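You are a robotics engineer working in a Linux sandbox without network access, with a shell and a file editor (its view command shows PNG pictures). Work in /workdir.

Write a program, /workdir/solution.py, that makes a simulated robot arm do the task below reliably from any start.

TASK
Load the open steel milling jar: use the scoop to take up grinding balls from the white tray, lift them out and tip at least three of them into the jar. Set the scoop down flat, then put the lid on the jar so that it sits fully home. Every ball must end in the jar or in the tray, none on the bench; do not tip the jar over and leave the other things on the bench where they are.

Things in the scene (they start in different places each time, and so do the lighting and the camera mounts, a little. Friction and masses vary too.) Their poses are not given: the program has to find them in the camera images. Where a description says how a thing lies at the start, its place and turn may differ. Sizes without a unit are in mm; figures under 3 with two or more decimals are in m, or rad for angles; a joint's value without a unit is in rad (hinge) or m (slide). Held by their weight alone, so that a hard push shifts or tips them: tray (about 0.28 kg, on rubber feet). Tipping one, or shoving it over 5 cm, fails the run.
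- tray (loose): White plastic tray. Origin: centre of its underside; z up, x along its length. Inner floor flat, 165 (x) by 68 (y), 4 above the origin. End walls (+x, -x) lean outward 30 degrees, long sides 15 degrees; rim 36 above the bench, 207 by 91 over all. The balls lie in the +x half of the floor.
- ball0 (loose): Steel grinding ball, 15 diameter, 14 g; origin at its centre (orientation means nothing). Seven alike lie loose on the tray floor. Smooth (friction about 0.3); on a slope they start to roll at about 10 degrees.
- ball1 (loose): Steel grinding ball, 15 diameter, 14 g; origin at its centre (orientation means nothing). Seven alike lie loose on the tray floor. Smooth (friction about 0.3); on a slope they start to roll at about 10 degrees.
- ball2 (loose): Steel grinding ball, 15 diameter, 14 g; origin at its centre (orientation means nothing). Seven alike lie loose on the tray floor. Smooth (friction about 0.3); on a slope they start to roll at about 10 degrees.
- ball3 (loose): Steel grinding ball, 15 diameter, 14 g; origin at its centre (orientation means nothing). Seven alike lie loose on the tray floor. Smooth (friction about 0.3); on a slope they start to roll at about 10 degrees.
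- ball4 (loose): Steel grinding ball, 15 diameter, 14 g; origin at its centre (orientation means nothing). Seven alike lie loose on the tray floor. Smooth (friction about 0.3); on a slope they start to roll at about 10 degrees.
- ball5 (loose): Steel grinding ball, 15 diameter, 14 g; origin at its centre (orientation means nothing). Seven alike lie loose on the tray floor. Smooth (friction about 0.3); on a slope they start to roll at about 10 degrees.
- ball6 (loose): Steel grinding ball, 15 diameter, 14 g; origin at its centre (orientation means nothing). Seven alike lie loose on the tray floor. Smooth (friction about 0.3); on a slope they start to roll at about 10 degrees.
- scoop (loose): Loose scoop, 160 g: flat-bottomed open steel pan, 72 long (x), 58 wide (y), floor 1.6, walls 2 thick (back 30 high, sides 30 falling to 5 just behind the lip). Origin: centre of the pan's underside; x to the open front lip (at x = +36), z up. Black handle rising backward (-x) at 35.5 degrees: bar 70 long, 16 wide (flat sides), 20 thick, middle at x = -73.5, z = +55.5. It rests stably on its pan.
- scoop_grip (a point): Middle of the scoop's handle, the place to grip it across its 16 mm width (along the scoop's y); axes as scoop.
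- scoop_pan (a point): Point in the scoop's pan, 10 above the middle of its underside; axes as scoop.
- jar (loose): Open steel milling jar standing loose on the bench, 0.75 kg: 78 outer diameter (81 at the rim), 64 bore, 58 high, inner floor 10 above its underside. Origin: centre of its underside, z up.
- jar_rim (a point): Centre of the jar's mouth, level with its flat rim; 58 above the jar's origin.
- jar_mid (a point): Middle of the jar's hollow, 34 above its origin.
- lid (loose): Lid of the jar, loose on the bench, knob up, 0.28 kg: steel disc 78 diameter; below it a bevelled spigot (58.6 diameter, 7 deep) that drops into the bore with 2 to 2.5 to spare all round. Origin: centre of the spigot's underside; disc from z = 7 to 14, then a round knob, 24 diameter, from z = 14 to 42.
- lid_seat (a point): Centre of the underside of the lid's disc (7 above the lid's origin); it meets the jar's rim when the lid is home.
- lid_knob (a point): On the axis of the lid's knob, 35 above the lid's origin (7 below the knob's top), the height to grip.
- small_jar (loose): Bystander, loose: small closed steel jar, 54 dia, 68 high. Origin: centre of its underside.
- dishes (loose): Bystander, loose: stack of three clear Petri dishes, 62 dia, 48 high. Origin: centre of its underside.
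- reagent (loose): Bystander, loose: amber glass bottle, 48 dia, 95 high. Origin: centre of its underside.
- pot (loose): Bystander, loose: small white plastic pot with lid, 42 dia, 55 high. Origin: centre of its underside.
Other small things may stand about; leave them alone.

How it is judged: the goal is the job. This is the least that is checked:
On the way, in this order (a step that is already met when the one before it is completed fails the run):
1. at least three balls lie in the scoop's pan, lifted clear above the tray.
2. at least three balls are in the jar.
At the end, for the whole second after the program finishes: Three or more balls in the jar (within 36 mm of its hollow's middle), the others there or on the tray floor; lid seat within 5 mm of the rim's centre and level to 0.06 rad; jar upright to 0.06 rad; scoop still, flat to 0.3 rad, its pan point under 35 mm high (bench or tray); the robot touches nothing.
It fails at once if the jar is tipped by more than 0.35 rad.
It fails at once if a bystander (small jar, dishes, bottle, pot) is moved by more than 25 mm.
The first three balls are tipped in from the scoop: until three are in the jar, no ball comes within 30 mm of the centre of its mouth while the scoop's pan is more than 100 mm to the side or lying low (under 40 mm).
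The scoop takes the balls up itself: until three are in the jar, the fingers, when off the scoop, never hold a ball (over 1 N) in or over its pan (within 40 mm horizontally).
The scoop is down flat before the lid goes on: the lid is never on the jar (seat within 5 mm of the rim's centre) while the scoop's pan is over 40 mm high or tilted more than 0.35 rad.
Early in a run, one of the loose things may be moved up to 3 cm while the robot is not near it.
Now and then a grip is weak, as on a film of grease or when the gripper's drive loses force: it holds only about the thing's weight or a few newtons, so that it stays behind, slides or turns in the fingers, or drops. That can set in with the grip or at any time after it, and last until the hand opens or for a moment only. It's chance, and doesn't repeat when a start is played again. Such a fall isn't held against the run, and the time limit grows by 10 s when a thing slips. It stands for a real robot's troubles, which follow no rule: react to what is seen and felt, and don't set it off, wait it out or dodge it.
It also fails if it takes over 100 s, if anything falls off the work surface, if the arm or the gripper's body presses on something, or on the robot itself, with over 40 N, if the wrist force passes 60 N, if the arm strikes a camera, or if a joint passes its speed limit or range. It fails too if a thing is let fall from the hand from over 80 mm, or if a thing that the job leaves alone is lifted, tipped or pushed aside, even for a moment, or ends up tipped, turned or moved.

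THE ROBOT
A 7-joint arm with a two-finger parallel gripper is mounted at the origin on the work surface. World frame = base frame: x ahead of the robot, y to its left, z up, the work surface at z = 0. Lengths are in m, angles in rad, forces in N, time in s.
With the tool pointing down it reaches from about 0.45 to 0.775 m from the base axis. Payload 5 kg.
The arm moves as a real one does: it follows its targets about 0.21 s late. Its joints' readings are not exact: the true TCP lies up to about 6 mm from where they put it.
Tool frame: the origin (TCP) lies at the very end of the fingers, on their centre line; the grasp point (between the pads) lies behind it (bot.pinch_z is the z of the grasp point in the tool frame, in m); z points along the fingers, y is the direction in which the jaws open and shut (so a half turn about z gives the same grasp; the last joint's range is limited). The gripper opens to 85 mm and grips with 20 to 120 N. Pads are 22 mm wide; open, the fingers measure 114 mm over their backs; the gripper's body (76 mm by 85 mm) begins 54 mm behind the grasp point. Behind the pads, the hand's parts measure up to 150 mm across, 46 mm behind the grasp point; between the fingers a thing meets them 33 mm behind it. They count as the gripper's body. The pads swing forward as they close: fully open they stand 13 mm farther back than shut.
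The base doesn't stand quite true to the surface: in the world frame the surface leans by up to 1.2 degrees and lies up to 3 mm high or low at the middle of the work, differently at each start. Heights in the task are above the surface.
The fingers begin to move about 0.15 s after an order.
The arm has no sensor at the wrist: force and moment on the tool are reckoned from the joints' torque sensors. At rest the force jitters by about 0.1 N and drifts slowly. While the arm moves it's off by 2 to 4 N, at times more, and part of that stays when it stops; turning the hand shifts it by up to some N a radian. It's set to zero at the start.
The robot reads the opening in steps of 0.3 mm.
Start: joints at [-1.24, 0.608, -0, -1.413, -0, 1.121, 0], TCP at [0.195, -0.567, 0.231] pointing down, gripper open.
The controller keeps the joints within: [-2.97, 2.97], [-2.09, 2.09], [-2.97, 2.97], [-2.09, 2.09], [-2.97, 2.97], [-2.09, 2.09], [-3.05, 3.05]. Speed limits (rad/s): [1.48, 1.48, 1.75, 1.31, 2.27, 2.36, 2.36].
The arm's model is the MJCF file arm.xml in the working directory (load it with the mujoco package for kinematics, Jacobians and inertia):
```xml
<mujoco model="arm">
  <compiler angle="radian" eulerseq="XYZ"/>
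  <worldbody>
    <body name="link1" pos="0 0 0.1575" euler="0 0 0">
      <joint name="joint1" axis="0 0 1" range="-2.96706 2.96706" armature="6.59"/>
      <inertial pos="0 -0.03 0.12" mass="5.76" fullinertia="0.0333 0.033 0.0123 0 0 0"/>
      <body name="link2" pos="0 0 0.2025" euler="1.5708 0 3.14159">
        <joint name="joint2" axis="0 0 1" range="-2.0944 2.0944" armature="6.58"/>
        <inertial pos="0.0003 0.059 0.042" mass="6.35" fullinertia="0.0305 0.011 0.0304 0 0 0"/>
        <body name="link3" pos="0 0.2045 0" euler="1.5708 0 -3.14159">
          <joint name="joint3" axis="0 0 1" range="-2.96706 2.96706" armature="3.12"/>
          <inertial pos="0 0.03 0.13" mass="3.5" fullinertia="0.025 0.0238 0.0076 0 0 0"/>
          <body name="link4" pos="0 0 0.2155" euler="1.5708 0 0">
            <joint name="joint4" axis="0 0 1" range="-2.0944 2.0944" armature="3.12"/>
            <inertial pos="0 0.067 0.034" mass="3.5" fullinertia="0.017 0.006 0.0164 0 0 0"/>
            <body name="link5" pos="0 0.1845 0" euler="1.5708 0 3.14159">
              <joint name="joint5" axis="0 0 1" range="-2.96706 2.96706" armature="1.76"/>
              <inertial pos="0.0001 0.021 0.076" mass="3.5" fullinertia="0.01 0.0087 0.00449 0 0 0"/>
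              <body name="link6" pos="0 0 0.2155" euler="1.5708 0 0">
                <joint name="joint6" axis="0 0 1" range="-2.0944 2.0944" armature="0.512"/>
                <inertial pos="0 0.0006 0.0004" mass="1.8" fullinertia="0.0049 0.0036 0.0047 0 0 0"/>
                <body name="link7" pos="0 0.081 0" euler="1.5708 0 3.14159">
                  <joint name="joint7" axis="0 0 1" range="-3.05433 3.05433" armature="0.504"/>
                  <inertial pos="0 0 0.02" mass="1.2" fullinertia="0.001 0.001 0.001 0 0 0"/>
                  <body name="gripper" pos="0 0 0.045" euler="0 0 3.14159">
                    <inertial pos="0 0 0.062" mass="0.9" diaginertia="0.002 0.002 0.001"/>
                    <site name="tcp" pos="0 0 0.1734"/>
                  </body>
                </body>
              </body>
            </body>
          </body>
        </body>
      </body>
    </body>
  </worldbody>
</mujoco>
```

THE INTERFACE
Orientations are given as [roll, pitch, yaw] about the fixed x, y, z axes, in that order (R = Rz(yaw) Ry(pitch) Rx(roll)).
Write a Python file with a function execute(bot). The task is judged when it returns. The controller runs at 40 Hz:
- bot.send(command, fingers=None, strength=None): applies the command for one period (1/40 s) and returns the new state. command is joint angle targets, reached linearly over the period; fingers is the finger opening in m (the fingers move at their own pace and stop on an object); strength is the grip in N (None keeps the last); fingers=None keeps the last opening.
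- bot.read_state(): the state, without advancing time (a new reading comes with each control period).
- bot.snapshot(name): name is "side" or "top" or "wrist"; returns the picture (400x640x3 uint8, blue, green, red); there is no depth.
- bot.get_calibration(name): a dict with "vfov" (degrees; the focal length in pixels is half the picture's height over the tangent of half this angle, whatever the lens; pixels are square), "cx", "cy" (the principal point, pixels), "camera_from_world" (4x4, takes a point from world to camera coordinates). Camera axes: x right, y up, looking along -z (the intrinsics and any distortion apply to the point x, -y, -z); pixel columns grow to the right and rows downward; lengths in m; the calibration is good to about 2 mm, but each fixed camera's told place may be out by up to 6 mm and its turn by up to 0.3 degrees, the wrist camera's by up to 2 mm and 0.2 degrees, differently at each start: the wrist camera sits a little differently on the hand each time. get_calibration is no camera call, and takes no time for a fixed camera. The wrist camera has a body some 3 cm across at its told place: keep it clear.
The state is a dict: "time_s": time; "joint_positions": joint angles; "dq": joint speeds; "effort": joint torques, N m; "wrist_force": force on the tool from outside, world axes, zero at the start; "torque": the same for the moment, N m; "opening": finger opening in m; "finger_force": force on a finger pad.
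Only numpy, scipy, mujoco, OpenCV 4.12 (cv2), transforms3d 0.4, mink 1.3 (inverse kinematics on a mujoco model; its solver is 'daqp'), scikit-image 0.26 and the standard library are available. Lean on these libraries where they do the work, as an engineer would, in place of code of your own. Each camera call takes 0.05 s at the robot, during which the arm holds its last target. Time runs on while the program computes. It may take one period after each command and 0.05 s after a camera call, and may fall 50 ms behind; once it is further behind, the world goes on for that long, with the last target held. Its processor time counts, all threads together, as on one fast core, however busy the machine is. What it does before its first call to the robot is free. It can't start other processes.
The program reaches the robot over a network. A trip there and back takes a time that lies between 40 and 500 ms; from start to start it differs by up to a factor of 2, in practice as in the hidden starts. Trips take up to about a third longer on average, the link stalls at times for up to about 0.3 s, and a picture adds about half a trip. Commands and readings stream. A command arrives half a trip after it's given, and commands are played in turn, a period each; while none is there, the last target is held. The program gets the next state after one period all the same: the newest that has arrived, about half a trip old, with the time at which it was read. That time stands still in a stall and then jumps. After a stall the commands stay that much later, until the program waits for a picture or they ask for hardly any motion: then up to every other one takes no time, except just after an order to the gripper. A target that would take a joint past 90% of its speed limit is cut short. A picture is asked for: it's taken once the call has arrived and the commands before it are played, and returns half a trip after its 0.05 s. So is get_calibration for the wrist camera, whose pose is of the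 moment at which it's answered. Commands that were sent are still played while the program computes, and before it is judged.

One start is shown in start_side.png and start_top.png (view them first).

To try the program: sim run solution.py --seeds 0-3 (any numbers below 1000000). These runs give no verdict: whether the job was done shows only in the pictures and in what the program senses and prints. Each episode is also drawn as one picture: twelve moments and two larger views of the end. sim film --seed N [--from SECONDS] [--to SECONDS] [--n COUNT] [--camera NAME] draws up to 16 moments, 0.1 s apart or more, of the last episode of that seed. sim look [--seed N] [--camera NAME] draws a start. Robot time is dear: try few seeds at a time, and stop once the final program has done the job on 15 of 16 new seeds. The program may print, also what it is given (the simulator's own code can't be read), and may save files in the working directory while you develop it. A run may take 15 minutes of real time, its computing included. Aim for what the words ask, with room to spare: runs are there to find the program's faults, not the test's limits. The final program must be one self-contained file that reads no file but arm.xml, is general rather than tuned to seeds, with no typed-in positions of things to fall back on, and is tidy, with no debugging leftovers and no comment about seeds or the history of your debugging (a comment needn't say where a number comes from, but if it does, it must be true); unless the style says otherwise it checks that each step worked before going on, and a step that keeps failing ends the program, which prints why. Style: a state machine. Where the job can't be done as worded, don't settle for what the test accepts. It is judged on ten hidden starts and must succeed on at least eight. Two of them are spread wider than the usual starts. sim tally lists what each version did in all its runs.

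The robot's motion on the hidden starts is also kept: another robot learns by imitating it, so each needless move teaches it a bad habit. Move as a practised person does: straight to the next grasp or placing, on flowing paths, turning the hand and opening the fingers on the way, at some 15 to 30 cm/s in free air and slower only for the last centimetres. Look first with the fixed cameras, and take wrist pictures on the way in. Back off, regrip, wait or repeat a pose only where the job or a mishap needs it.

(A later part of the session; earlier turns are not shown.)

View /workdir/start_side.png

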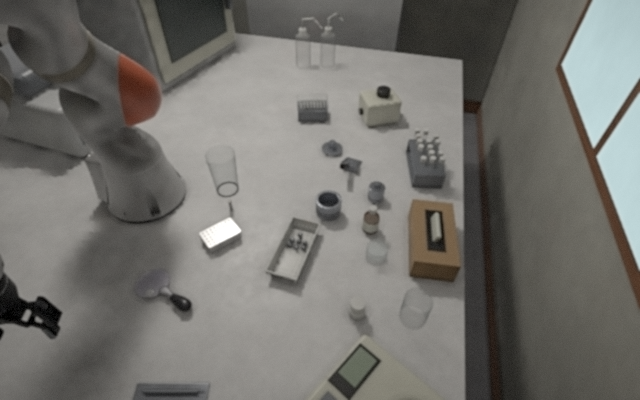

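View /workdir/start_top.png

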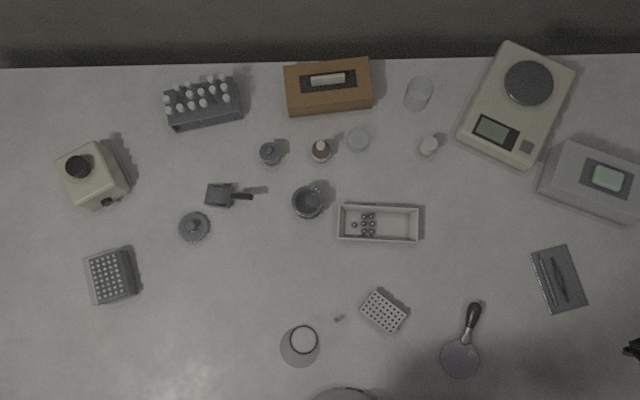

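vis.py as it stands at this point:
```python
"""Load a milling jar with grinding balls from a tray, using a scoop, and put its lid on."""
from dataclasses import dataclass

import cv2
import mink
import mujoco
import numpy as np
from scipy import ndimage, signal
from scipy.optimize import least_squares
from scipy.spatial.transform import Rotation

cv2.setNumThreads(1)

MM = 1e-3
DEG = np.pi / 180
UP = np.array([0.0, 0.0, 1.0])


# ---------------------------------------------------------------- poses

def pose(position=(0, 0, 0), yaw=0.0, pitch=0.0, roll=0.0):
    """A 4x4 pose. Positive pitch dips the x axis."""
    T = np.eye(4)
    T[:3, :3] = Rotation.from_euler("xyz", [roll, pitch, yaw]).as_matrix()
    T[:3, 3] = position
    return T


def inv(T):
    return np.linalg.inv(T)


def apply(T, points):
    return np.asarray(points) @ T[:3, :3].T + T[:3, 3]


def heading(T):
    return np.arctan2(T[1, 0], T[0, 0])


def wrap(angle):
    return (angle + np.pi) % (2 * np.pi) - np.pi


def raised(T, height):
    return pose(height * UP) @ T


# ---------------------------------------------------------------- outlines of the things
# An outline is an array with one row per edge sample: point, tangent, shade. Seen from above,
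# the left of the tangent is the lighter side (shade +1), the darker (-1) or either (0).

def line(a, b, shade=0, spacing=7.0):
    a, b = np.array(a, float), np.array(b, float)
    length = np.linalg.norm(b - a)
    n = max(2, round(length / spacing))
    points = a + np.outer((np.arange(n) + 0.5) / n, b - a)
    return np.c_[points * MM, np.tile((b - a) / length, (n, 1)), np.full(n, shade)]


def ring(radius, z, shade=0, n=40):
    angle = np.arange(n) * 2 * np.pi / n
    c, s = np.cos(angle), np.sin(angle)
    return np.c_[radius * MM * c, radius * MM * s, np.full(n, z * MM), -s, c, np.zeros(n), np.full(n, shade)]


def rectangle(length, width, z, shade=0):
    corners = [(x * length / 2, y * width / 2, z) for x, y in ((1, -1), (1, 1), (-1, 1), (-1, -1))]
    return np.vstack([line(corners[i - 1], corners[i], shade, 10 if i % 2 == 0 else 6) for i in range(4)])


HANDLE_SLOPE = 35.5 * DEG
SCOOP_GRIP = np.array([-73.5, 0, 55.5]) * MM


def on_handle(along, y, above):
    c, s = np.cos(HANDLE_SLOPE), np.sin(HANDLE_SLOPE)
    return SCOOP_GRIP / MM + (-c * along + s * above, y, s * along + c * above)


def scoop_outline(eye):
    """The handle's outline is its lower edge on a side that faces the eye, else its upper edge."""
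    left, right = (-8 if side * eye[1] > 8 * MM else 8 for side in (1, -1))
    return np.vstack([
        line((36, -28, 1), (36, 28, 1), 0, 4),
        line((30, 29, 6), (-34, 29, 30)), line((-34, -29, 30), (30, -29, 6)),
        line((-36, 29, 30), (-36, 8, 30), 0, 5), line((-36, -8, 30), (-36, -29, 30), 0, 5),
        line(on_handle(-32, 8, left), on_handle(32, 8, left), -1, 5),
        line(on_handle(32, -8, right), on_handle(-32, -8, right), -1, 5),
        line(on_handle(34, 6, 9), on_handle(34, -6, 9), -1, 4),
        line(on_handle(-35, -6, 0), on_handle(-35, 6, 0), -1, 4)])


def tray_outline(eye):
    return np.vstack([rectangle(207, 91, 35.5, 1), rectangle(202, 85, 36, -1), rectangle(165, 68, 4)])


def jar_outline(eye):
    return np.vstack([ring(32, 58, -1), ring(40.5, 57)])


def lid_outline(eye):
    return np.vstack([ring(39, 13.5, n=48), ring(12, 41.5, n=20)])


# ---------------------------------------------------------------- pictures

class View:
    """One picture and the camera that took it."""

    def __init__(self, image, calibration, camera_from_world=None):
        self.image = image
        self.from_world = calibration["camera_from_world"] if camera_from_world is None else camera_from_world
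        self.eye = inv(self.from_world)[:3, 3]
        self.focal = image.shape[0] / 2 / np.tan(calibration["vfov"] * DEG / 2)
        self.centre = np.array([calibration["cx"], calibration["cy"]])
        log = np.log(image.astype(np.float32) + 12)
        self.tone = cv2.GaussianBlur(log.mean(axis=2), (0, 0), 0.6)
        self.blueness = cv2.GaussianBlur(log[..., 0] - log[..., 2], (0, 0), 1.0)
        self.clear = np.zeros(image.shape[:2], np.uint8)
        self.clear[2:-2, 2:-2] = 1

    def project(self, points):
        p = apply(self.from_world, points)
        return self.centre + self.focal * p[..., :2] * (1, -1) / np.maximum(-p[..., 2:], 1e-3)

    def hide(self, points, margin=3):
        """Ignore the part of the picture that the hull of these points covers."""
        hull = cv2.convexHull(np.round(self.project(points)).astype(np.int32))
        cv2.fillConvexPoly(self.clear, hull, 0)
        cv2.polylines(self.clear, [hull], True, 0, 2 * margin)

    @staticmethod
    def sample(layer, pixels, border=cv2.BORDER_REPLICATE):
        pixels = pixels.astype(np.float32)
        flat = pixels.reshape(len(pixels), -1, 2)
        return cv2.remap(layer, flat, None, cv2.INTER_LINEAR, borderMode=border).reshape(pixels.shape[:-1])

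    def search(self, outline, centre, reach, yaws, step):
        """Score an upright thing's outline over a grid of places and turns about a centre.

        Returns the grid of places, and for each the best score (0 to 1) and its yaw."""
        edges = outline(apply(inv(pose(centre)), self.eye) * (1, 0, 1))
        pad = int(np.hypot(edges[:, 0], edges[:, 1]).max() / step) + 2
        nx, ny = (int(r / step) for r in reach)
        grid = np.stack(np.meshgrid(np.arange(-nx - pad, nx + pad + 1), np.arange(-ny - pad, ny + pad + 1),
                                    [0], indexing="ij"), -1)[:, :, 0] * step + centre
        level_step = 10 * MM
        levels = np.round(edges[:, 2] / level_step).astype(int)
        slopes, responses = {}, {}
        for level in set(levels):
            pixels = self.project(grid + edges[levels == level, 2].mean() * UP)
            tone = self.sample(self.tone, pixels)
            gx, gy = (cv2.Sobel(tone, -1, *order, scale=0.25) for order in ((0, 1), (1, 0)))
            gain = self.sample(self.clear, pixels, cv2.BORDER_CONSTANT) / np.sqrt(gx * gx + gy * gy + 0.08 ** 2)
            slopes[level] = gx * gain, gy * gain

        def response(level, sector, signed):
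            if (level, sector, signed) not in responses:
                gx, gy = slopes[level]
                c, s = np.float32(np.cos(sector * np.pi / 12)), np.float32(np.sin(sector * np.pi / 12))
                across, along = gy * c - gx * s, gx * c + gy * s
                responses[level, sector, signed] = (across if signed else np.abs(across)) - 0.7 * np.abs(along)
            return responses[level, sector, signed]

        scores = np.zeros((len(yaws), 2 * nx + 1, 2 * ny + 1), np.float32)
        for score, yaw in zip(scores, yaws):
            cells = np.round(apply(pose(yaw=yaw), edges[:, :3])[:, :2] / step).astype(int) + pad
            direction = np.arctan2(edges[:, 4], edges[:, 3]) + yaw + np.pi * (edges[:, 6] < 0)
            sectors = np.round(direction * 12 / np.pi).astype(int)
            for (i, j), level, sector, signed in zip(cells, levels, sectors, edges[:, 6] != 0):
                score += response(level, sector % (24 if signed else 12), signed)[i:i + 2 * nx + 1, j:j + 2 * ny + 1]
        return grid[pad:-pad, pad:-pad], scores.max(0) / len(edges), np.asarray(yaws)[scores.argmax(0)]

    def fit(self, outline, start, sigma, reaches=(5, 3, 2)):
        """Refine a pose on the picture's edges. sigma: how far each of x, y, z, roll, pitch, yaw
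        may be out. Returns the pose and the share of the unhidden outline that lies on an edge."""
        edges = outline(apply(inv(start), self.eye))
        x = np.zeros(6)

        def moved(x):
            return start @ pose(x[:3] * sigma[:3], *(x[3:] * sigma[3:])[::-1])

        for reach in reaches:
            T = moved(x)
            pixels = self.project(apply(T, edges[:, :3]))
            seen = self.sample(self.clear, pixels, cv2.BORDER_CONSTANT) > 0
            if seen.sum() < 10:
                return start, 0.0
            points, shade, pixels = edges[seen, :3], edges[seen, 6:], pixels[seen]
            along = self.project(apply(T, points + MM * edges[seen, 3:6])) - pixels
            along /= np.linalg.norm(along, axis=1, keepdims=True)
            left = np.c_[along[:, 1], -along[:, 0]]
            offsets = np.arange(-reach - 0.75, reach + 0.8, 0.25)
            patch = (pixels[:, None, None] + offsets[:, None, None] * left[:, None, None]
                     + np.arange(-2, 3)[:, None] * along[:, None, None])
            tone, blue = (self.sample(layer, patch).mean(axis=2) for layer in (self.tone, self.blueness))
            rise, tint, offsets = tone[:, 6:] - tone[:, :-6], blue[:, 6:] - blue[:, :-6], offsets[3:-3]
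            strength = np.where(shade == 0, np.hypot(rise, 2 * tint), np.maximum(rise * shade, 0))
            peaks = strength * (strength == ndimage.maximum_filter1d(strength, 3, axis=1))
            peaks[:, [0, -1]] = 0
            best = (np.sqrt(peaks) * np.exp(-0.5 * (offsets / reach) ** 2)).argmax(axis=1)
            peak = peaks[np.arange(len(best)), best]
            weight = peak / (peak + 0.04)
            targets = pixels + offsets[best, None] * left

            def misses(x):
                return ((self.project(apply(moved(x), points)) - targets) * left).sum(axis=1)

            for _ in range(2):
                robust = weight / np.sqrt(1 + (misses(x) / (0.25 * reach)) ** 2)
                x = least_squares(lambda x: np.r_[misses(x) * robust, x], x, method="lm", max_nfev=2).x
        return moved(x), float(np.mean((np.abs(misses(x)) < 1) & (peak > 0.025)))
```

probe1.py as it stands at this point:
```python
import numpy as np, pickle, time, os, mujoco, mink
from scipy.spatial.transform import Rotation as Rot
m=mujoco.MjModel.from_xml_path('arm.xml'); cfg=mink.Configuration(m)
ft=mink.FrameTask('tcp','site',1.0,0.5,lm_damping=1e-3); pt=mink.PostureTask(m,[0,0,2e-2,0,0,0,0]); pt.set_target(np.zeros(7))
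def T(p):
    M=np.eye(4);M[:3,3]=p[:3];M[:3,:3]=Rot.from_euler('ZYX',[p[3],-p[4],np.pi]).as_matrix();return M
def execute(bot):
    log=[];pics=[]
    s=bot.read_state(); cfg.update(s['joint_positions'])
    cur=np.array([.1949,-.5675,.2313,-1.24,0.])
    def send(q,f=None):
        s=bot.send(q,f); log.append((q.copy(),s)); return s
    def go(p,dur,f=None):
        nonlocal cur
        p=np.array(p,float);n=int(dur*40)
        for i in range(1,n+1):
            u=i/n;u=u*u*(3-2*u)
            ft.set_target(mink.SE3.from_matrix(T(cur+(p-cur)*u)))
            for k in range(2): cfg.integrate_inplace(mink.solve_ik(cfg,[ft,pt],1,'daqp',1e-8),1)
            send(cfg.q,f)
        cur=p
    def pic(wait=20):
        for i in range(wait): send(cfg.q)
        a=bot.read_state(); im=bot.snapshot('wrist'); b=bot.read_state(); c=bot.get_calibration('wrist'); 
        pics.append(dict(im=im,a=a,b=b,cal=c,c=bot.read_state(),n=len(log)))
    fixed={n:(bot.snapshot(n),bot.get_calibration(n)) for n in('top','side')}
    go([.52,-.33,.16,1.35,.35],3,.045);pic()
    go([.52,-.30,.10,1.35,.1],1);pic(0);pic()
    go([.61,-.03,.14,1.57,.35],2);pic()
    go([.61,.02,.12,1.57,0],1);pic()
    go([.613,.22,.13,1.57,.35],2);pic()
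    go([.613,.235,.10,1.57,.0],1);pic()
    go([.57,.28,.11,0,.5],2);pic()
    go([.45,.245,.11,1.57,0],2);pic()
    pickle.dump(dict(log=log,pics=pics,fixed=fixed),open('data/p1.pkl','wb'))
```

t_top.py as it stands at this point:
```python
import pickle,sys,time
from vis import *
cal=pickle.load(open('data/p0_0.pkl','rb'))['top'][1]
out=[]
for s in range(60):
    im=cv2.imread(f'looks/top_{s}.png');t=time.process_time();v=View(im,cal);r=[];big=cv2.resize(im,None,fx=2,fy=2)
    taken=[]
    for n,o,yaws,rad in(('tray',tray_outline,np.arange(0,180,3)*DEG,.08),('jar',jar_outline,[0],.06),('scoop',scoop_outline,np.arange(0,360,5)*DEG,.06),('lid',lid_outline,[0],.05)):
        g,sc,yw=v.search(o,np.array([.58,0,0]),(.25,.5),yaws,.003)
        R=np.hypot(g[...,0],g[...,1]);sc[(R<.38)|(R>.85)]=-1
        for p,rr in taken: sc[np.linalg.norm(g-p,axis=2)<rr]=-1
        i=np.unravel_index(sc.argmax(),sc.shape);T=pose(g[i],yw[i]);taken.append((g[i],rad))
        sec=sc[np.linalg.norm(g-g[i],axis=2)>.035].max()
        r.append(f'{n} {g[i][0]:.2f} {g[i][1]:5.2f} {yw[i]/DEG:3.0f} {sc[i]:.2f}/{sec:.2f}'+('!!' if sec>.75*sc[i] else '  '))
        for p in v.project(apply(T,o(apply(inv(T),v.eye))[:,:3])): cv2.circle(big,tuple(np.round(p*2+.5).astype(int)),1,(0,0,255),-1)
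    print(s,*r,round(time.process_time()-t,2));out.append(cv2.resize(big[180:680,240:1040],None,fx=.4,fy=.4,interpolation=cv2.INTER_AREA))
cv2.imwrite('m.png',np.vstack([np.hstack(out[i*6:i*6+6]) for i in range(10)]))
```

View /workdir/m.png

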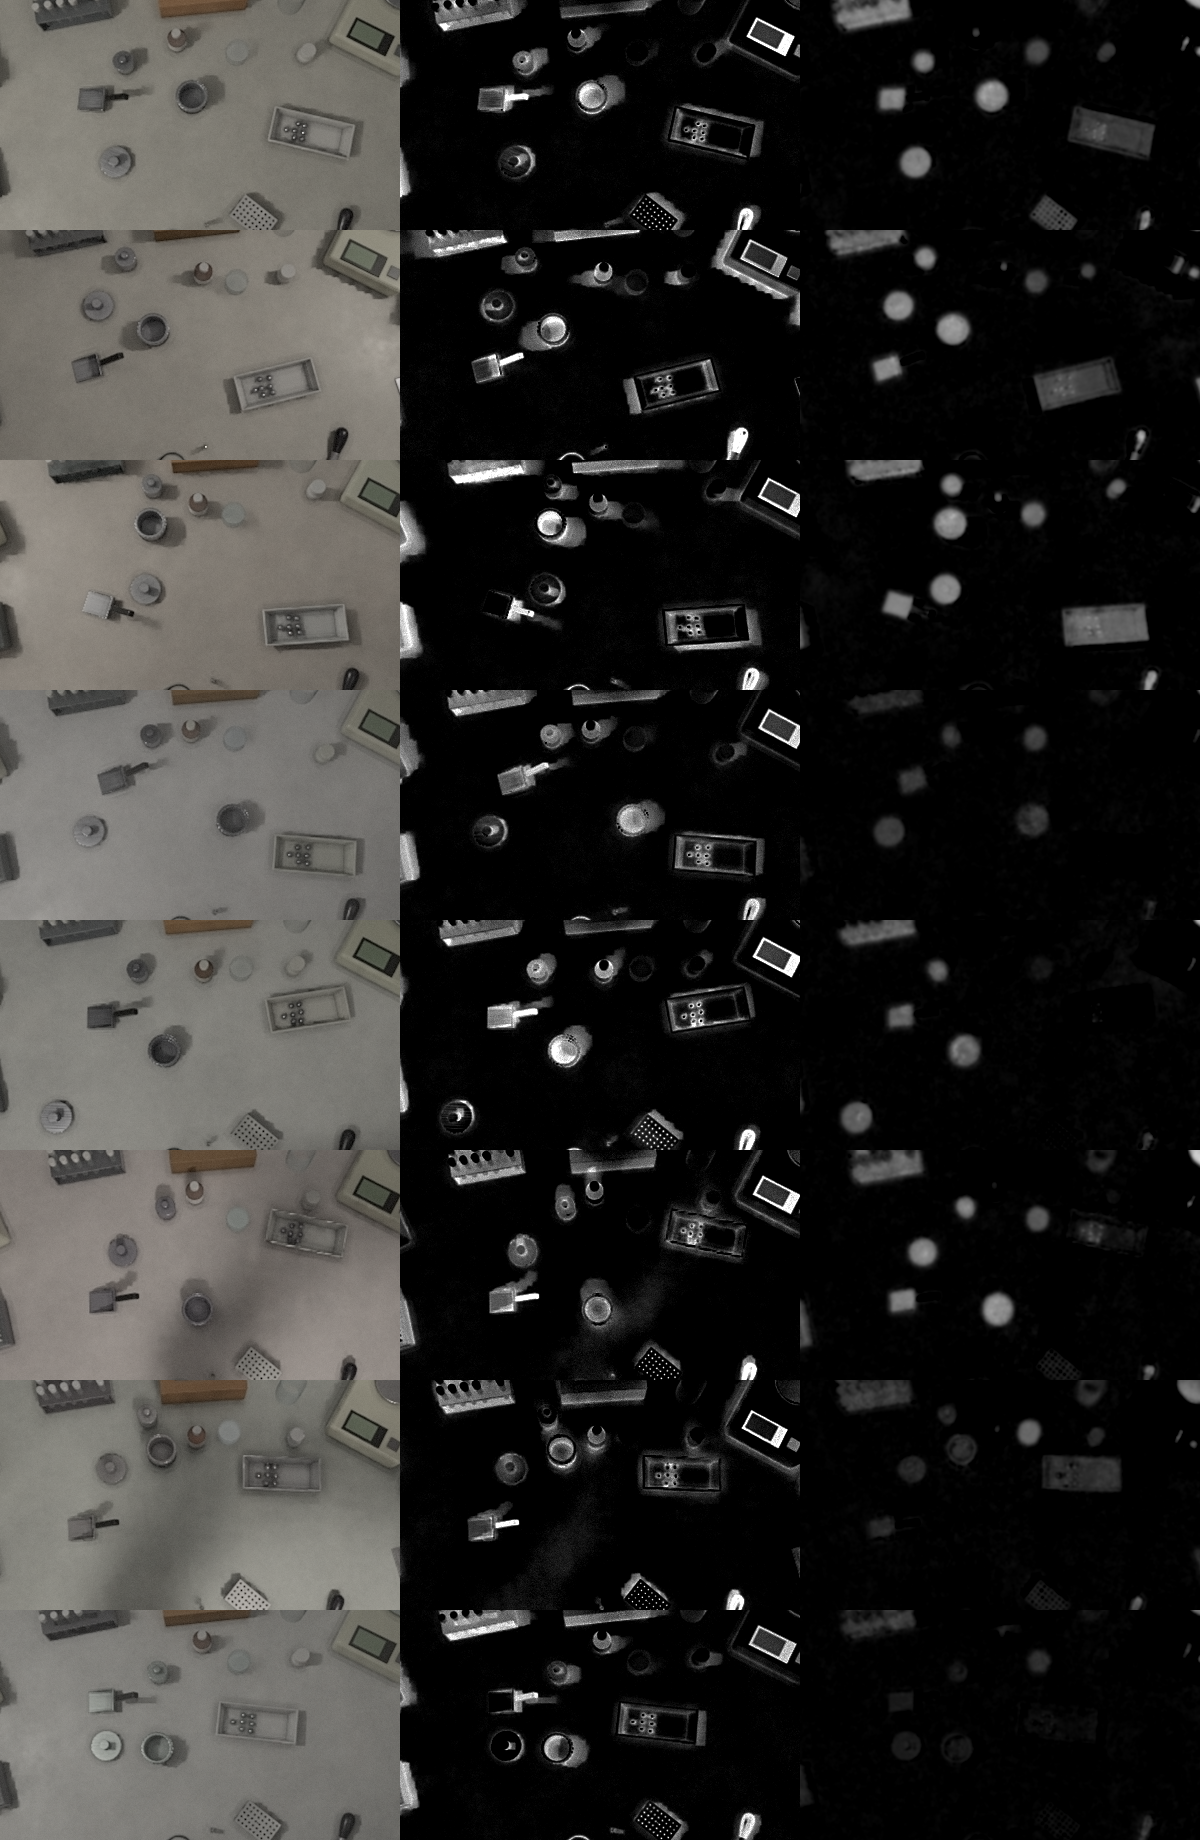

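```bash
cd /workdir; python - <<'E'
s=open('vis.py').read()
s=s.replace('''# ---------------------------------------------------------------- pictures
''','''@dataclass
class Shape:
    """How a thing looks: its outline, and points that are off the bench's colour, on it, or black."""
    outline: callable
    coloured: np.ndarray
    bare: np.ndarray
    black: np.ndarray = ()


SCOOP = Shape(scoop_outline, rectangle(56, 42, 10)[::2], rectangle(90, 76, 10)[::3],
              line(on_handle(-30, 0, 10), on_handle(30, 0, 10)))
TRAY = Shape(tray_outline, rectangle(190, 75, 30)[::4], rectangle(225, 110, 30)[::4])
JAR = Shape(jar_outline, ring(33, 58, n=16), ring(52, 40, n=16), ring(22, 58, n=8))
LID = Shape(lid_outline, ring(33, 14, n=16), ring(48, 14, n=16))


# ---------------------------------------------------------------- pictures
''')
s=s.replace('''        self.tone = cv2.GaussianBlur(log.mean(axis=2), (0, 0), 0.6)
        self.blueness = cv2.GaussianBlur(log[..., 0] - log[..., 2], (0, 0), 1.0)
''','''        mixed = cv2.transform(log, np.array([[1 / 3, 1 / 3, 1 / 3], [1, -0.5, -0.5], [0, 0.87, -0.87]]))
        self.tone = cv2.GaussianBlur(mixed[..., 0], (0, 0), 0.6)
        self.chroma = cv2.GaussianBlur(mixed[..., 1:], (0, 0), 1.2)
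        self.mixed = mixed
''')
s=s.replace('''    def project(self''','''    @cached_property
    def contrast(self):
        """How far each pixel is off the colour of the bench around it, and how black (both 0 to 1)."""
        size = self.tone.shape[::-1]
        cell = max(8, 20 * MM * self.focal / self.eye[2])
        small = cv2.resize(self.mixed, None, fx=1 / cell, fy=1 / cell, interpolation=cv2.INTER_AREA)
        bench = cv2.resize(ndimage.median_filter(small, (13, 13, 1)), size)
        tint = cv2.magnitude(self.chroma[..., 0] - bench[..., 1], self.chroma[..., 1] - bench[..., 2])
        return np.clip((tint - 0.008) / 0.015, 0, 1), np.clip(bench[..., 0] - self.tone, 0, 1)

    def project(self''')
s=s.replace("from dataclasses import dataclass\n","from dataclasses import dataclass\nfrom functools import cached_property\n")
s=s.replace("def search(self, outline,","def search(self, shape,").replace("edges = outline(apply(inv(pose(centre)), self.eye) * (1, 0, 1))","edges = shape.outline(UP)")
s=s.replace("pad = int(np.hypot(edges[:, 0], edges[:, 1]).max() / step) + 2","pad = int((np.hypot(edges[:, 0], edges[:, 1]).max() + 15 * MM) / step) + 2")
a=s.index("        scores = np.zeros((len(yaws)");b=s.index("    def fit(")
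s=s[:a]+'''        tint, black = self.contrast
        patches = []
        for points, layer, weight in ((shape.coloured, tint, 0.4), (shape.bare, tint, -0.3), (shape.black, black, 0.4)):
            if len(points):
                pixels = self.project(grid + points[:, 2].mean() * UP)
                seen = self.sample(self.clear, pixels, cv2.BORDER_CONSTANT)
                patches.append((points, self.sample(layer, pixels) * seen * np.float32(weight / len(points))))

        def shifted(layer, cell):
            return layer[cell[0]:cell[0] + 2 * nx + 1, cell[1]:cell[1] + 2 * ny + 1]

        def cells(points, yaw):
            return np.round(apply(pose(yaw=yaw), points[:, :3])[:, :2] / step).astype(int) + pad

        scores = np.zeros((len(yaws), 2 * nx + 1, 2 * ny + 1), np.float32)
        for score, yaw in zip(scores, yaws):
            direction = np.arctan2(edges[:, 4], edges[:, 3]) + yaw + np.pi * (edges[:, 6] < 0)
            sectors = np.round(direction * 12 / np.pi).astype(int)
            for cell, level, sector, signed in zip(cells(edges, yaw), levels, sectors, edges[:, 6] != 0):
                score += shifted(response(level, sector % (24 if signed else 12), signed), cell)
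            score /= len(edges)
            for points, layer in patches:
                for cell in cells(points, yaw):
                    score += shifted(layer, cell)
        return grid[pad:-pad, pad:-pad], scores.max(0), np.asarray(yaws)[scores.argmax(0)]

'''+s[b:]
s=s.replace("def fit(self, outline,","def fit(self, shape,").replace("edges = outline(apply(inv(start)","edges = shape.outline(apply(inv(start)")
s=s.replace('''            tone, blue = (self.sample(layer, patch).mean(axis=2) for layer in (self.tone, self.blueness))
            rise, tint, offsets = tone[:, 6:] - tone[:, :-6], blue[:, 6:] - blue[:, :-6], offsets[3:-3]
''','''            tone, chroma = (self.sample(layer, patch).mean(axis=2) for layer in (self.tone, self.chroma))
            rise, offsets = tone[:, 6:] - tone[:, :-6], offsets[3:-3]
            tint = np.linalg.norm(chroma[:, 6:] - chroma[:, :-6], axis=2)
''')
s=s.replace("np.hypot(rise, 2 * tint)","np.hypot(rise, 4 * tint)")
s=s.replace(".reshape(pixels.shape[:-1])",".reshape(pixels.shape[:-1] + layer.shape[2:])")
s=s.replace('''    return np.vstack([rectangle(207, 91, 35.5, 1), rectangle(202, 85, 36, -1), rectangle(165, 68, 4)])''','''    if eye[2] > 0.6:
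        return np.vstack([rectangle(208, 92, 36), rectangle(200, 83, 36, -1), rectangle(165, 68, 4)])
    return np.vstack([rectangle(207, 91, 35.5, 1), rectangle(202, 85, 36, -1), rectangle(165, 68, 4)])''')
s=s.replace("shape.outline(UP)","shape.outline(self.eye * UP)")
open('vis.py','w').write(s)
E
sed -i 's/tray_outline/TRAY/;s/jar_outline/JAR/;s/scoop_outline/SCOOP/;s/lid_outline/LID/;s/,o(apply/,o.outline(apply/' t_top.py; python t_top.py
cat > t_w.py <<'E'
import pickle,sys,time
from vis import *
np.set_printoptions(precision=1,suppress=True,linewidth=150)
d=pickle.load(open('data/p1.pkl','rb'))
S={'tray':(TRAY,pose((.515,-.26,0),77*DEG)),'jar':(JAR,pose((.61,.05,0))),'scoop':(SCOOP,pose((.61,.31,0),87*DEG)),'lid':(LID,pose((.45,.245,0)))}
out=[]
for n,ids in (('tray',(0,2)),('jar',(3,4)),('scoop',(5,6,7,8)),('lid',(5,6,8))):
  sh,T0=S[n]
  for i in ids:
    p=d['pics'][i];t=time.process_time();v=View(p['im'],p['cal']);v.clear[245:,230:450]=0
    g,sc,yw=v.search(sh,T0[:3,3],(.036,.036),heading(T0)+np.arange(-12,13,2)*DEG if n in('tray','scoop') else [0],.0015)
    k=np.unravel_index(sc.argmax(),sc.shape);T=pose(g[k],yw[k]);t1=time.process_time()
    T2,q=v.fit(sh,T,np.array([.005,.005,.01,.015,.015,.05]))
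    print(n,i,T[:3,3]*1e3,'%.2f'%sc[k],T2[:3,3]*1e3,Rotation.from_matrix(T2[:3,:3]).as_euler('xyz')/DEG,'%.2f %.3f %.3f'%(q,t1-t,time.process_time()-t1))
    big=cv2.resize(cv2.convertScaleAbs(p['im'],alpha=1.4),None,fx=4,fy=4,interpolation=cv2.INTER_CUBIC)
    P=v.project(apply(T2,sh.outline(apply(inv(T2),v.eye))[:,:3]))*4+1.5
    for x in P: cv2.circle(big,tuple(np.round(x).astype(int)),2,(0,0,255),-1)
    c=(P.max(0)+P.min(0))/2;r=int((P.max(0)-P.min(0)).max()+60)
    out.append(cv2.resize(cv2.getRectSubPix(big,(r,r),tuple(c)),(480,480),interpolation=cv2.INTER_AREA))
out.append(out[0]*0)
cv2.imwrite('m2.png',np.vstack([np.hstack(out[i*4:i*4+4]) for i in range(3)]))
E
python t_w.py
```

View /workdir/m2.png

```text
0 tray 0.51 -0.26  75 0.74/0.47   jar 0.61  0.05   0 1.45/0.78   scoop 0.61  0.31  85 1.46/0.94   lid 0.45  0.24   0 0.93/0.72!! 0.96
1 tray 0.48 -0.27 105 0.85/0.50   jar 0.65  0.16   0 1.48/1.02   scoop 0.46  0.33  80 1.40/0.88   lid 0.58  0.31   0 1.11/0.72   1.07
2 tray 0.71 -0.44  60 0.59/0.49!! jar 0.52  0.10   0 1.20/0.66   scoop 0.63  0.31 100 1.11/0.91!! lid 0.36  0.38   0 0.79/0.53   1.0
3 tray 0.56 -0.16  90 0.76/0.47   jar 0.58  0.13   0 1.40/0.59   scoop 0.50  0.29  70 1.37/0.78   lid 0.68  0.21   0 1.01/0.57   1.09
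4 tray 0.63 -0.24  75 0.61/0.55!! jar 0.45  0.03   0 1.20/0.98!! scoop 0.48  0.27  90 1.47/0.88   lid 0.60  0.23   0 1.04/0.56   0.99
5 tray 0.53 -0.06  84 0.55/0.48!! jar 0.70  0.17   0 1.47/0.76   scoop 0.62  0.29  75 1.49/0.91   lid 0.49  0.40   0 0.97/0.71   1.04
6 tray 0.74 -0.42  60 0.53/0.48!! jar 0.46 -0.01   0 1.23/0.84   scoop 0.61  0.31  85 1.33/0.75   lid 0.37  0.26   0 1.01/0.66   1.03
7 tray 0.51 -0.27  81 0.70/0.46   jar 0.51 -0.04   0 1.49/0.91   scoop 0.49  0.29  80 1.40/0.86   lid 0.59  0.36   0 0.99/0.53   1.03
8 tray 0.71 -0.45  60 0.58/0.56!! jar 0.45  0.10   0 1.24/0.97!! scoop 0.62  0.29  80 1.42/0.90   lid 0.52  0.31   0 0.90/0.68!! 1.01
9 tray 0.44 -0.27  99 0.79/0.48   jar 0.60  0.11   0 1.40/0.75   scoop 0.61  0.30  95 1.39/0.86   lid 0.42  0.34   0 1.02/0.66   1.05
10 tray 0.65 -0.23  78 0.74/0.43   jar 0.61  0.08   0 1.31/0.90   scoop 0.66  0.30  80 1.34/0.96   lid 0.45  0.41   0 0.92/0.61   1.08
11 tray 0.73 -0.43  63 0.47/0.45!! jar 0.46 -0.04   0 1.22/0.91   scoop 0.49  0.27  80 1.38/0.89   lid 0.62  0.24   0 1.05/0.61   1.07
12 tray 0.72 -0.45  60 0.54/0.53!! jar 0.70 -0.02   0 1.44/0.57   scoop 0.48  0.30  95 1.43/0.80   lid 0.63  0.26   0 0.97/0.56   1.05
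13 tray 0.57 -0.13  84 0.43/0.34!! jar 0.51  0.14   0 1.16/0.61   scoop 0.63  0.28  90 1.33/0.73   lid 0.51  0.27   0 1.11/0.56   0.85
14 tray 0.74 -0.42  60 0.50/0.49!! jar 0.56 -0.03   0 1.37/0.85   scoop 0.50  0.29  90 1.44/0.82   lid 0.62  0.30   0 1.00/0.64   0.85
15 tray 0.47 -0.21  75 0.65/0.45   jar 0.68  0.02   0 1.08/0.64   scoop 0.62  0.26  90 1.14/0.80   lid 0.57  0.42   0 0.74/0.48   0.79
16 tray 0.56 -0.28  87 0.66/0.54!! jar 0.56  0.03   0 1.37/1.02   scoop 0.47  0.29 100 1.49/0.83   lid 0.57  0.32   0 1.09/0.58   0.76
17 tray 0.43 -0.27  84 0.85/0.50   jar 0.52 -0.05   0 1.27/0.73   scoop 0.63  0.26 105 1.32/0.73   lid 0.50  0.31   0 0.87/0.56   0.8
18 tray 0.50 -0.24  75 0.75/0.45   jar 0.57  0.07   0 1.42/1.10!! scoop 0.64  0.29 100 1.40/0.77   lid 0.43  0.24   0 1.08/0.57   1.07
19 tray 0.53 -0.25  78 0.76/0.65!! jar 0.58 -0.02   0 1.32/0.83   scoop 0.60  0.31  75 1.44/0.82   lid 0.47  0.24   0 0.98/0.59   1.02
20 tray 0.48 -0.14  90 0.72/0.46   jar 0.67  0.10   0 1.30/0.88   scoop 0.62  0.31  85 1.47/0.79   lid 0.47  0.27   0 0.95/0.56   1.01
21 tray 0.56 -0.20  78 0.84/0.55   jar 0.42 -0.02   0 1.35/0.95   scoop 0.62  0.31  75 1.34/0.91   lid 0.43  0.40   0 0.94/0.56   1.04
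22 tray 0.48 -0.19  96 0.82/0.46   jar 0.57  0.10   0 1.42/0.77   scoop 0.61  0.28  85 1.46/0.84   lid 0.48  0.23   0 0.92/0.57   1.04
23 tray 0.61 -0.24  78 0.64/0.45   jar 0.62  0.10   0 1.31/0.72   scoop 0.65  0.30 100 1.50/0.81   lid 0.47  0.26   0 0.97/0.59   0.99
24 tray 0.55 -0.26  87 0.71/0.46   jar 0.51  0.01   0 1.32/0.69   scoop 0.62  0.29  90 1.33/0.88   lid 0.43  0.36   0 1.11/0.57   1.03
25 tray 0.56 -0.28  87 0.77/0.49   jar 0.56  0.03   0 1.33/0.67   scoop 0.63  0.30 100 1.33/0.77   lid 0.42  0.24   0 0.94/0.55   1.09
26 tray 0.73 -0.42  60 0.48/0.39!! jar 0.54  0.07   0 1.39/1.01   scoop 0.50  0.29  85 1.41/0.76   lid 0.62  0.36   0 1.07/0.56   1.01
27 tray 0.53 -0.16  84 0.79/0.46   jar 0.49  0.04   0 1.37/0.83   scoop 0.53  0.27  80 1.45/0.84   lid 0.65  0.34   0 0.98/0.59   0.94
28 tray 0.55 -0.05  75 0.71/0.55!! jar 0.67  0.14   0 1.42/0.70   scoop 0.48  0.32 105 1.49/0.86   lid 0.57  0.21   0 1.02/0.58   0.97
29 tray 0.61 -0.08  84 0.50/0.42!! jar 0.50  0.01   0 1.39/0.64   scoop 0.47  0.27  90 1.39/0.79   lid 0.55  0.16   0 0.96/0.54   1.0
30 tray 0.74 -0.41  63 0.53/0.48!! jar 0.51  0.05   0 1.01/0.60   scoop 0.60  0.28  90 1.15/0.78   lid 0.49  0.24   0 0.70/0.53!! 1.0
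31 tray 0.62 -0.18  87 0.73/0.53   jar 0.68  0.12   0 1.26/0.75   scoop 0.49  0.33  90 1.36/0.93   lid 0.63  0.26   0 0.82/0.61   0.88
32 tray 0.60 -0.23  84 0.81/0.52   jar 0.68  0.02   0 1.08/0.71   scoop 0.48  0.30  95 0.98/0.73   lid 0.59  0.39   0 0.69/0.60!! 0.91
33 tray 0.51 -0.26  81 0.96/0.54   jar 0.53  0.12   0 1.35/1.03!! scoop 0.50  0.32 100 1.43/0.78   lid 0.63  0.28   0 1.11/0.66   0.94
34 tray 0.44 -0.19  93 0.58/0.52!! jar 0.58 -0.04   0 1.29/0.79   scoop 0.49  0.28  85 1.38/0.71   lid 0.61  0.17   0 0.96/0.47   0.92
35 tray 0.59 -0.22 102 0.44/0.40!! jar 0.51  0.04   0 1.28/0.96   scoop 0.46  0.28  80 1.35/0.75   lid 0.55  0.18   0 1.02/0.58   0.92
36 tray 0.73 -0.42  60 0.54/0.51!! jar 0.44 -0.03   0 1.39/0.86   scoop 0.48  0.31  95 1.38/1.03   lid 0.56  0.19   0 0.95/0.60   0.97
37 tray 0.59 -0.28  96 0.85/0.46   jar 0.51 -0.03   0 1.40/0.88   scoop 0.60  0.24 100 1.49/0.90   lid 0.41  0.36   0 1.07/0.64   1.02
38 tray 0.44 -0.21  93 0.63/0.56!! jar 0.65  0.07   0 1.41/0.97   scoop 0.50  0.28  80 1.49/0.75   lid 0.65  0.20   0 1.01/0.55   1.02
39 tray 0.44 -0.20  84 0.67/0.58!! jar 0.59  0.17   0 1.27/0.82   scoop 0.47  0.31  85 1.49/0.80   lid 0.57  0.42   0 0.96/0.65   1.06
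40 tray 0.62 -0.29  78 0.60/0.47!! jar 0.51  0.14   0 1.33/0.72   scoop 0.60  0.26  90 1.40/0.87   lid 0.51  0.34   0 0.94/0.60   1.07
41 tray 0.53 -0.19  99 0.82/0.47   jar 0.66  0.14   0 1.23/1.01!! scoop 0.49  0.30  75 1.49/0.76   lid 0.55  0.43   0 1.10/0.56   0.95
42 tray 0.62 -0.17  93 0.83/0.52   jar 0.44 -0.01   0 1.36/0.70   scoop 0.64  0.30 100 1.45/1.02   lid 0.49  0.35   0 1.09/0.56   1.06
43 tray 0.62 -0.25  99 0.81/0.44   jar 0.52  0.11   0 1.40/0.84   scoop 0.62  0.29  90 1.51/0.89   lid 0.36  0.39   0 0.92/0.71!! 1.09
44 tray 0.55 -0.22 105 0.75/0.46   jar 0.45  0.05   0 1.21/0.61   scoop 0.62  0.28  75 1.23/0.89   lid 0.52  0.40   0 1.04/0.45   1.06
45 tray 0.49 -0.29  99 0.70/0.38   jar 0.51  0.10   0 1.44/0.96   scoop 0.64  0.28  75 1.41/0.78   lid 0.47  0.25   0 0.96/0.61   1.06
46 tray 0.50 -0.17  93 0.71/0.44   jar 0.67  0.11   0 1.36/1.16!! scoop 0.64  0.31 105 1.41/0.78   lid 0.41  0.42   0 1.11/0.60   1.0
47 tray 0.67 -0.18  78 0.76/0.44   jar 0.61  0.06   0 1.34/0.60   scoop 0.62  0.30  85 1.34/0.88   lid 0.51  0.25   0 1.02/0.54   1.06
48 tray 0.44 -0.24  93 0.79/0.51   jar 0.69  0.15   0 1.41/0.71   scoop 0.49  0.29  75 1.14/0.79   lid 0.53  0.17   0 0.90/0.56   1.05
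49 tray 0.62 -0.28  90 0.58/0.38   jar 0.63  0.11   0 1.27/0.61   scoop 0.48  0.28  95 1.23/0.75   lid 0.59  0.37   0 0.91/0.46   1.03
50 tray 0.48 -0.14 102 0.79/0.41   jar 0.56  0.07   0 1.13/0.75   scoop 0.63  0.31  75 1.20/0.79   lid 0.58  0.43   0 0.62/0.60!! 0.95
51 tray 0.44 -0.18  81 0.79/0.52   jar 0.58 -0.05   0 1.48/1.12!! scoop 0.48  0.30  85 1.37/0.93   lid 0.61  0.24   0 1.07/0.63   0.94
52 tray 0.63 -0.14  75 0.69/0.59!! jar 0.51  0.04   0 1.33/0.95   scoop 0.60  0.30  85 1.56/0.85   lid 0.48  0.34   0 0.96/0.66   0.79
53 tray 0.46 -0.16 102 0.78/0.50   jar 0.60  0.14   0 1.40/0.76   scoop 0.51  0.32 105 1.55/0.80   lid 0.67  0.29   0 0.92/0.73!! 0.79
54 tray 0.46 -0.11  93 0.42/0.41!! jar 0.62  0.00   0 1.31/0.89   scoop 0.63  0.27  90 1.37/0.72   lid 0.39  0.29   0 1.02/0.59   0.82
55 tray 0.74 -0.41  60 0.44/0.42!! jar 0.58  0.00   0 1.13/0.79   scoop 0.63  0.30  90 1.12/0.92!! lid 0.51  0.43   0 0.76/0.67!! 0.78
56 tray 0.63 -0.20  96 0.53/0.43!! jar 0.68  0.07   0 1.49/0.97   scoop 0.50  0.32  85 1.41/0.84   lid 0.65  0.29   0 1.07/0.56   0.93
57 tray 0.60 -0.31  84 0.41/0.40!! jar 0.55 -0.05   0 1.43/0.94   scoop 0.49  0.30 100 1.46/0.81   lid 0.58  0.20   0 0.99/0.69   1.06
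58 tray 0.71 -0.44  60 0.50/0.47!! jar 0.67 -0.05   0 1.26/0.94   scoop 0.60  0.25  80 1.37/0.73   lid 0.37  0.39   0 1.04/0.64   1.04
59 tray 0.48 -0.25  84 0.72/0.50   jar 0.51  0.06   0 1.43/0.73   scoop 0.50  0.35 105 1.48/0.92   lid 0.68  0.19   0 0.91/0.56   1.0
tray 0 [ 513.5 -251.     0. ] 0.67 [ 514.4 -252.2    0.1] [ 0.2 -0.1 77.1] 0.60 0.061 0.022
tray 2 [ 513.5 -252.5    0. ] 0.55 [ 513.6 -253.    -0.1] [ 0.3 -0.4 76.9] 0.66 0.054 0.017
jar 3 [604.   51.5   0. ] 1.41 [603.5  50.    5.3] [ 0.2 -0.1  0. ] 0.95 0.023 0.015
jar 4 [604.   48.5   0. ] 1.37 [604.1  49.5   0.5] [-0.2 -0.1 -0. ] 0.68 0.021 0.013
scoop 5 [611.5 326.5   0. ] 1.38 [612.2 326.7  -1.1] [ 0.  -0.9 86.6] 0.68 0.071 0.018
scoop 6 [611.5 326.5   0. ] 1.41 [611.8 325.6  -1.7] [-0.9 -1.  87. ] 0.87 0.086 0.021
scoop 7 [614.5 323.5   0. ] 1.49 [612.3 324.1   0.3] [-0.2 -0.2 84.6] 0.62 0.080 0.016
scoop 8 [605.5 326.5   0. ] 0.98 [604.  325.6   3.3] [ 0.2  0.4 88.6] 0.50 0.082 0.014
lid 5 [435. 242.   0.] 1.05 [437.7 241.6   3.5] [ 0.3  0.2 -0. ] 0.88 0.028 0.020
lid 6 [432. 239.   0.] 1.02 [435.7 240.2   3. ] [ 0.6 -0.4  0. ] 0.72 0.021 0.015
lid 8 [439.5 240.5   0. ] 0.99 [439.1 239.4  -0.9] [ 0.2  0.1 -0. ] 0.84 0.027 0.014
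```

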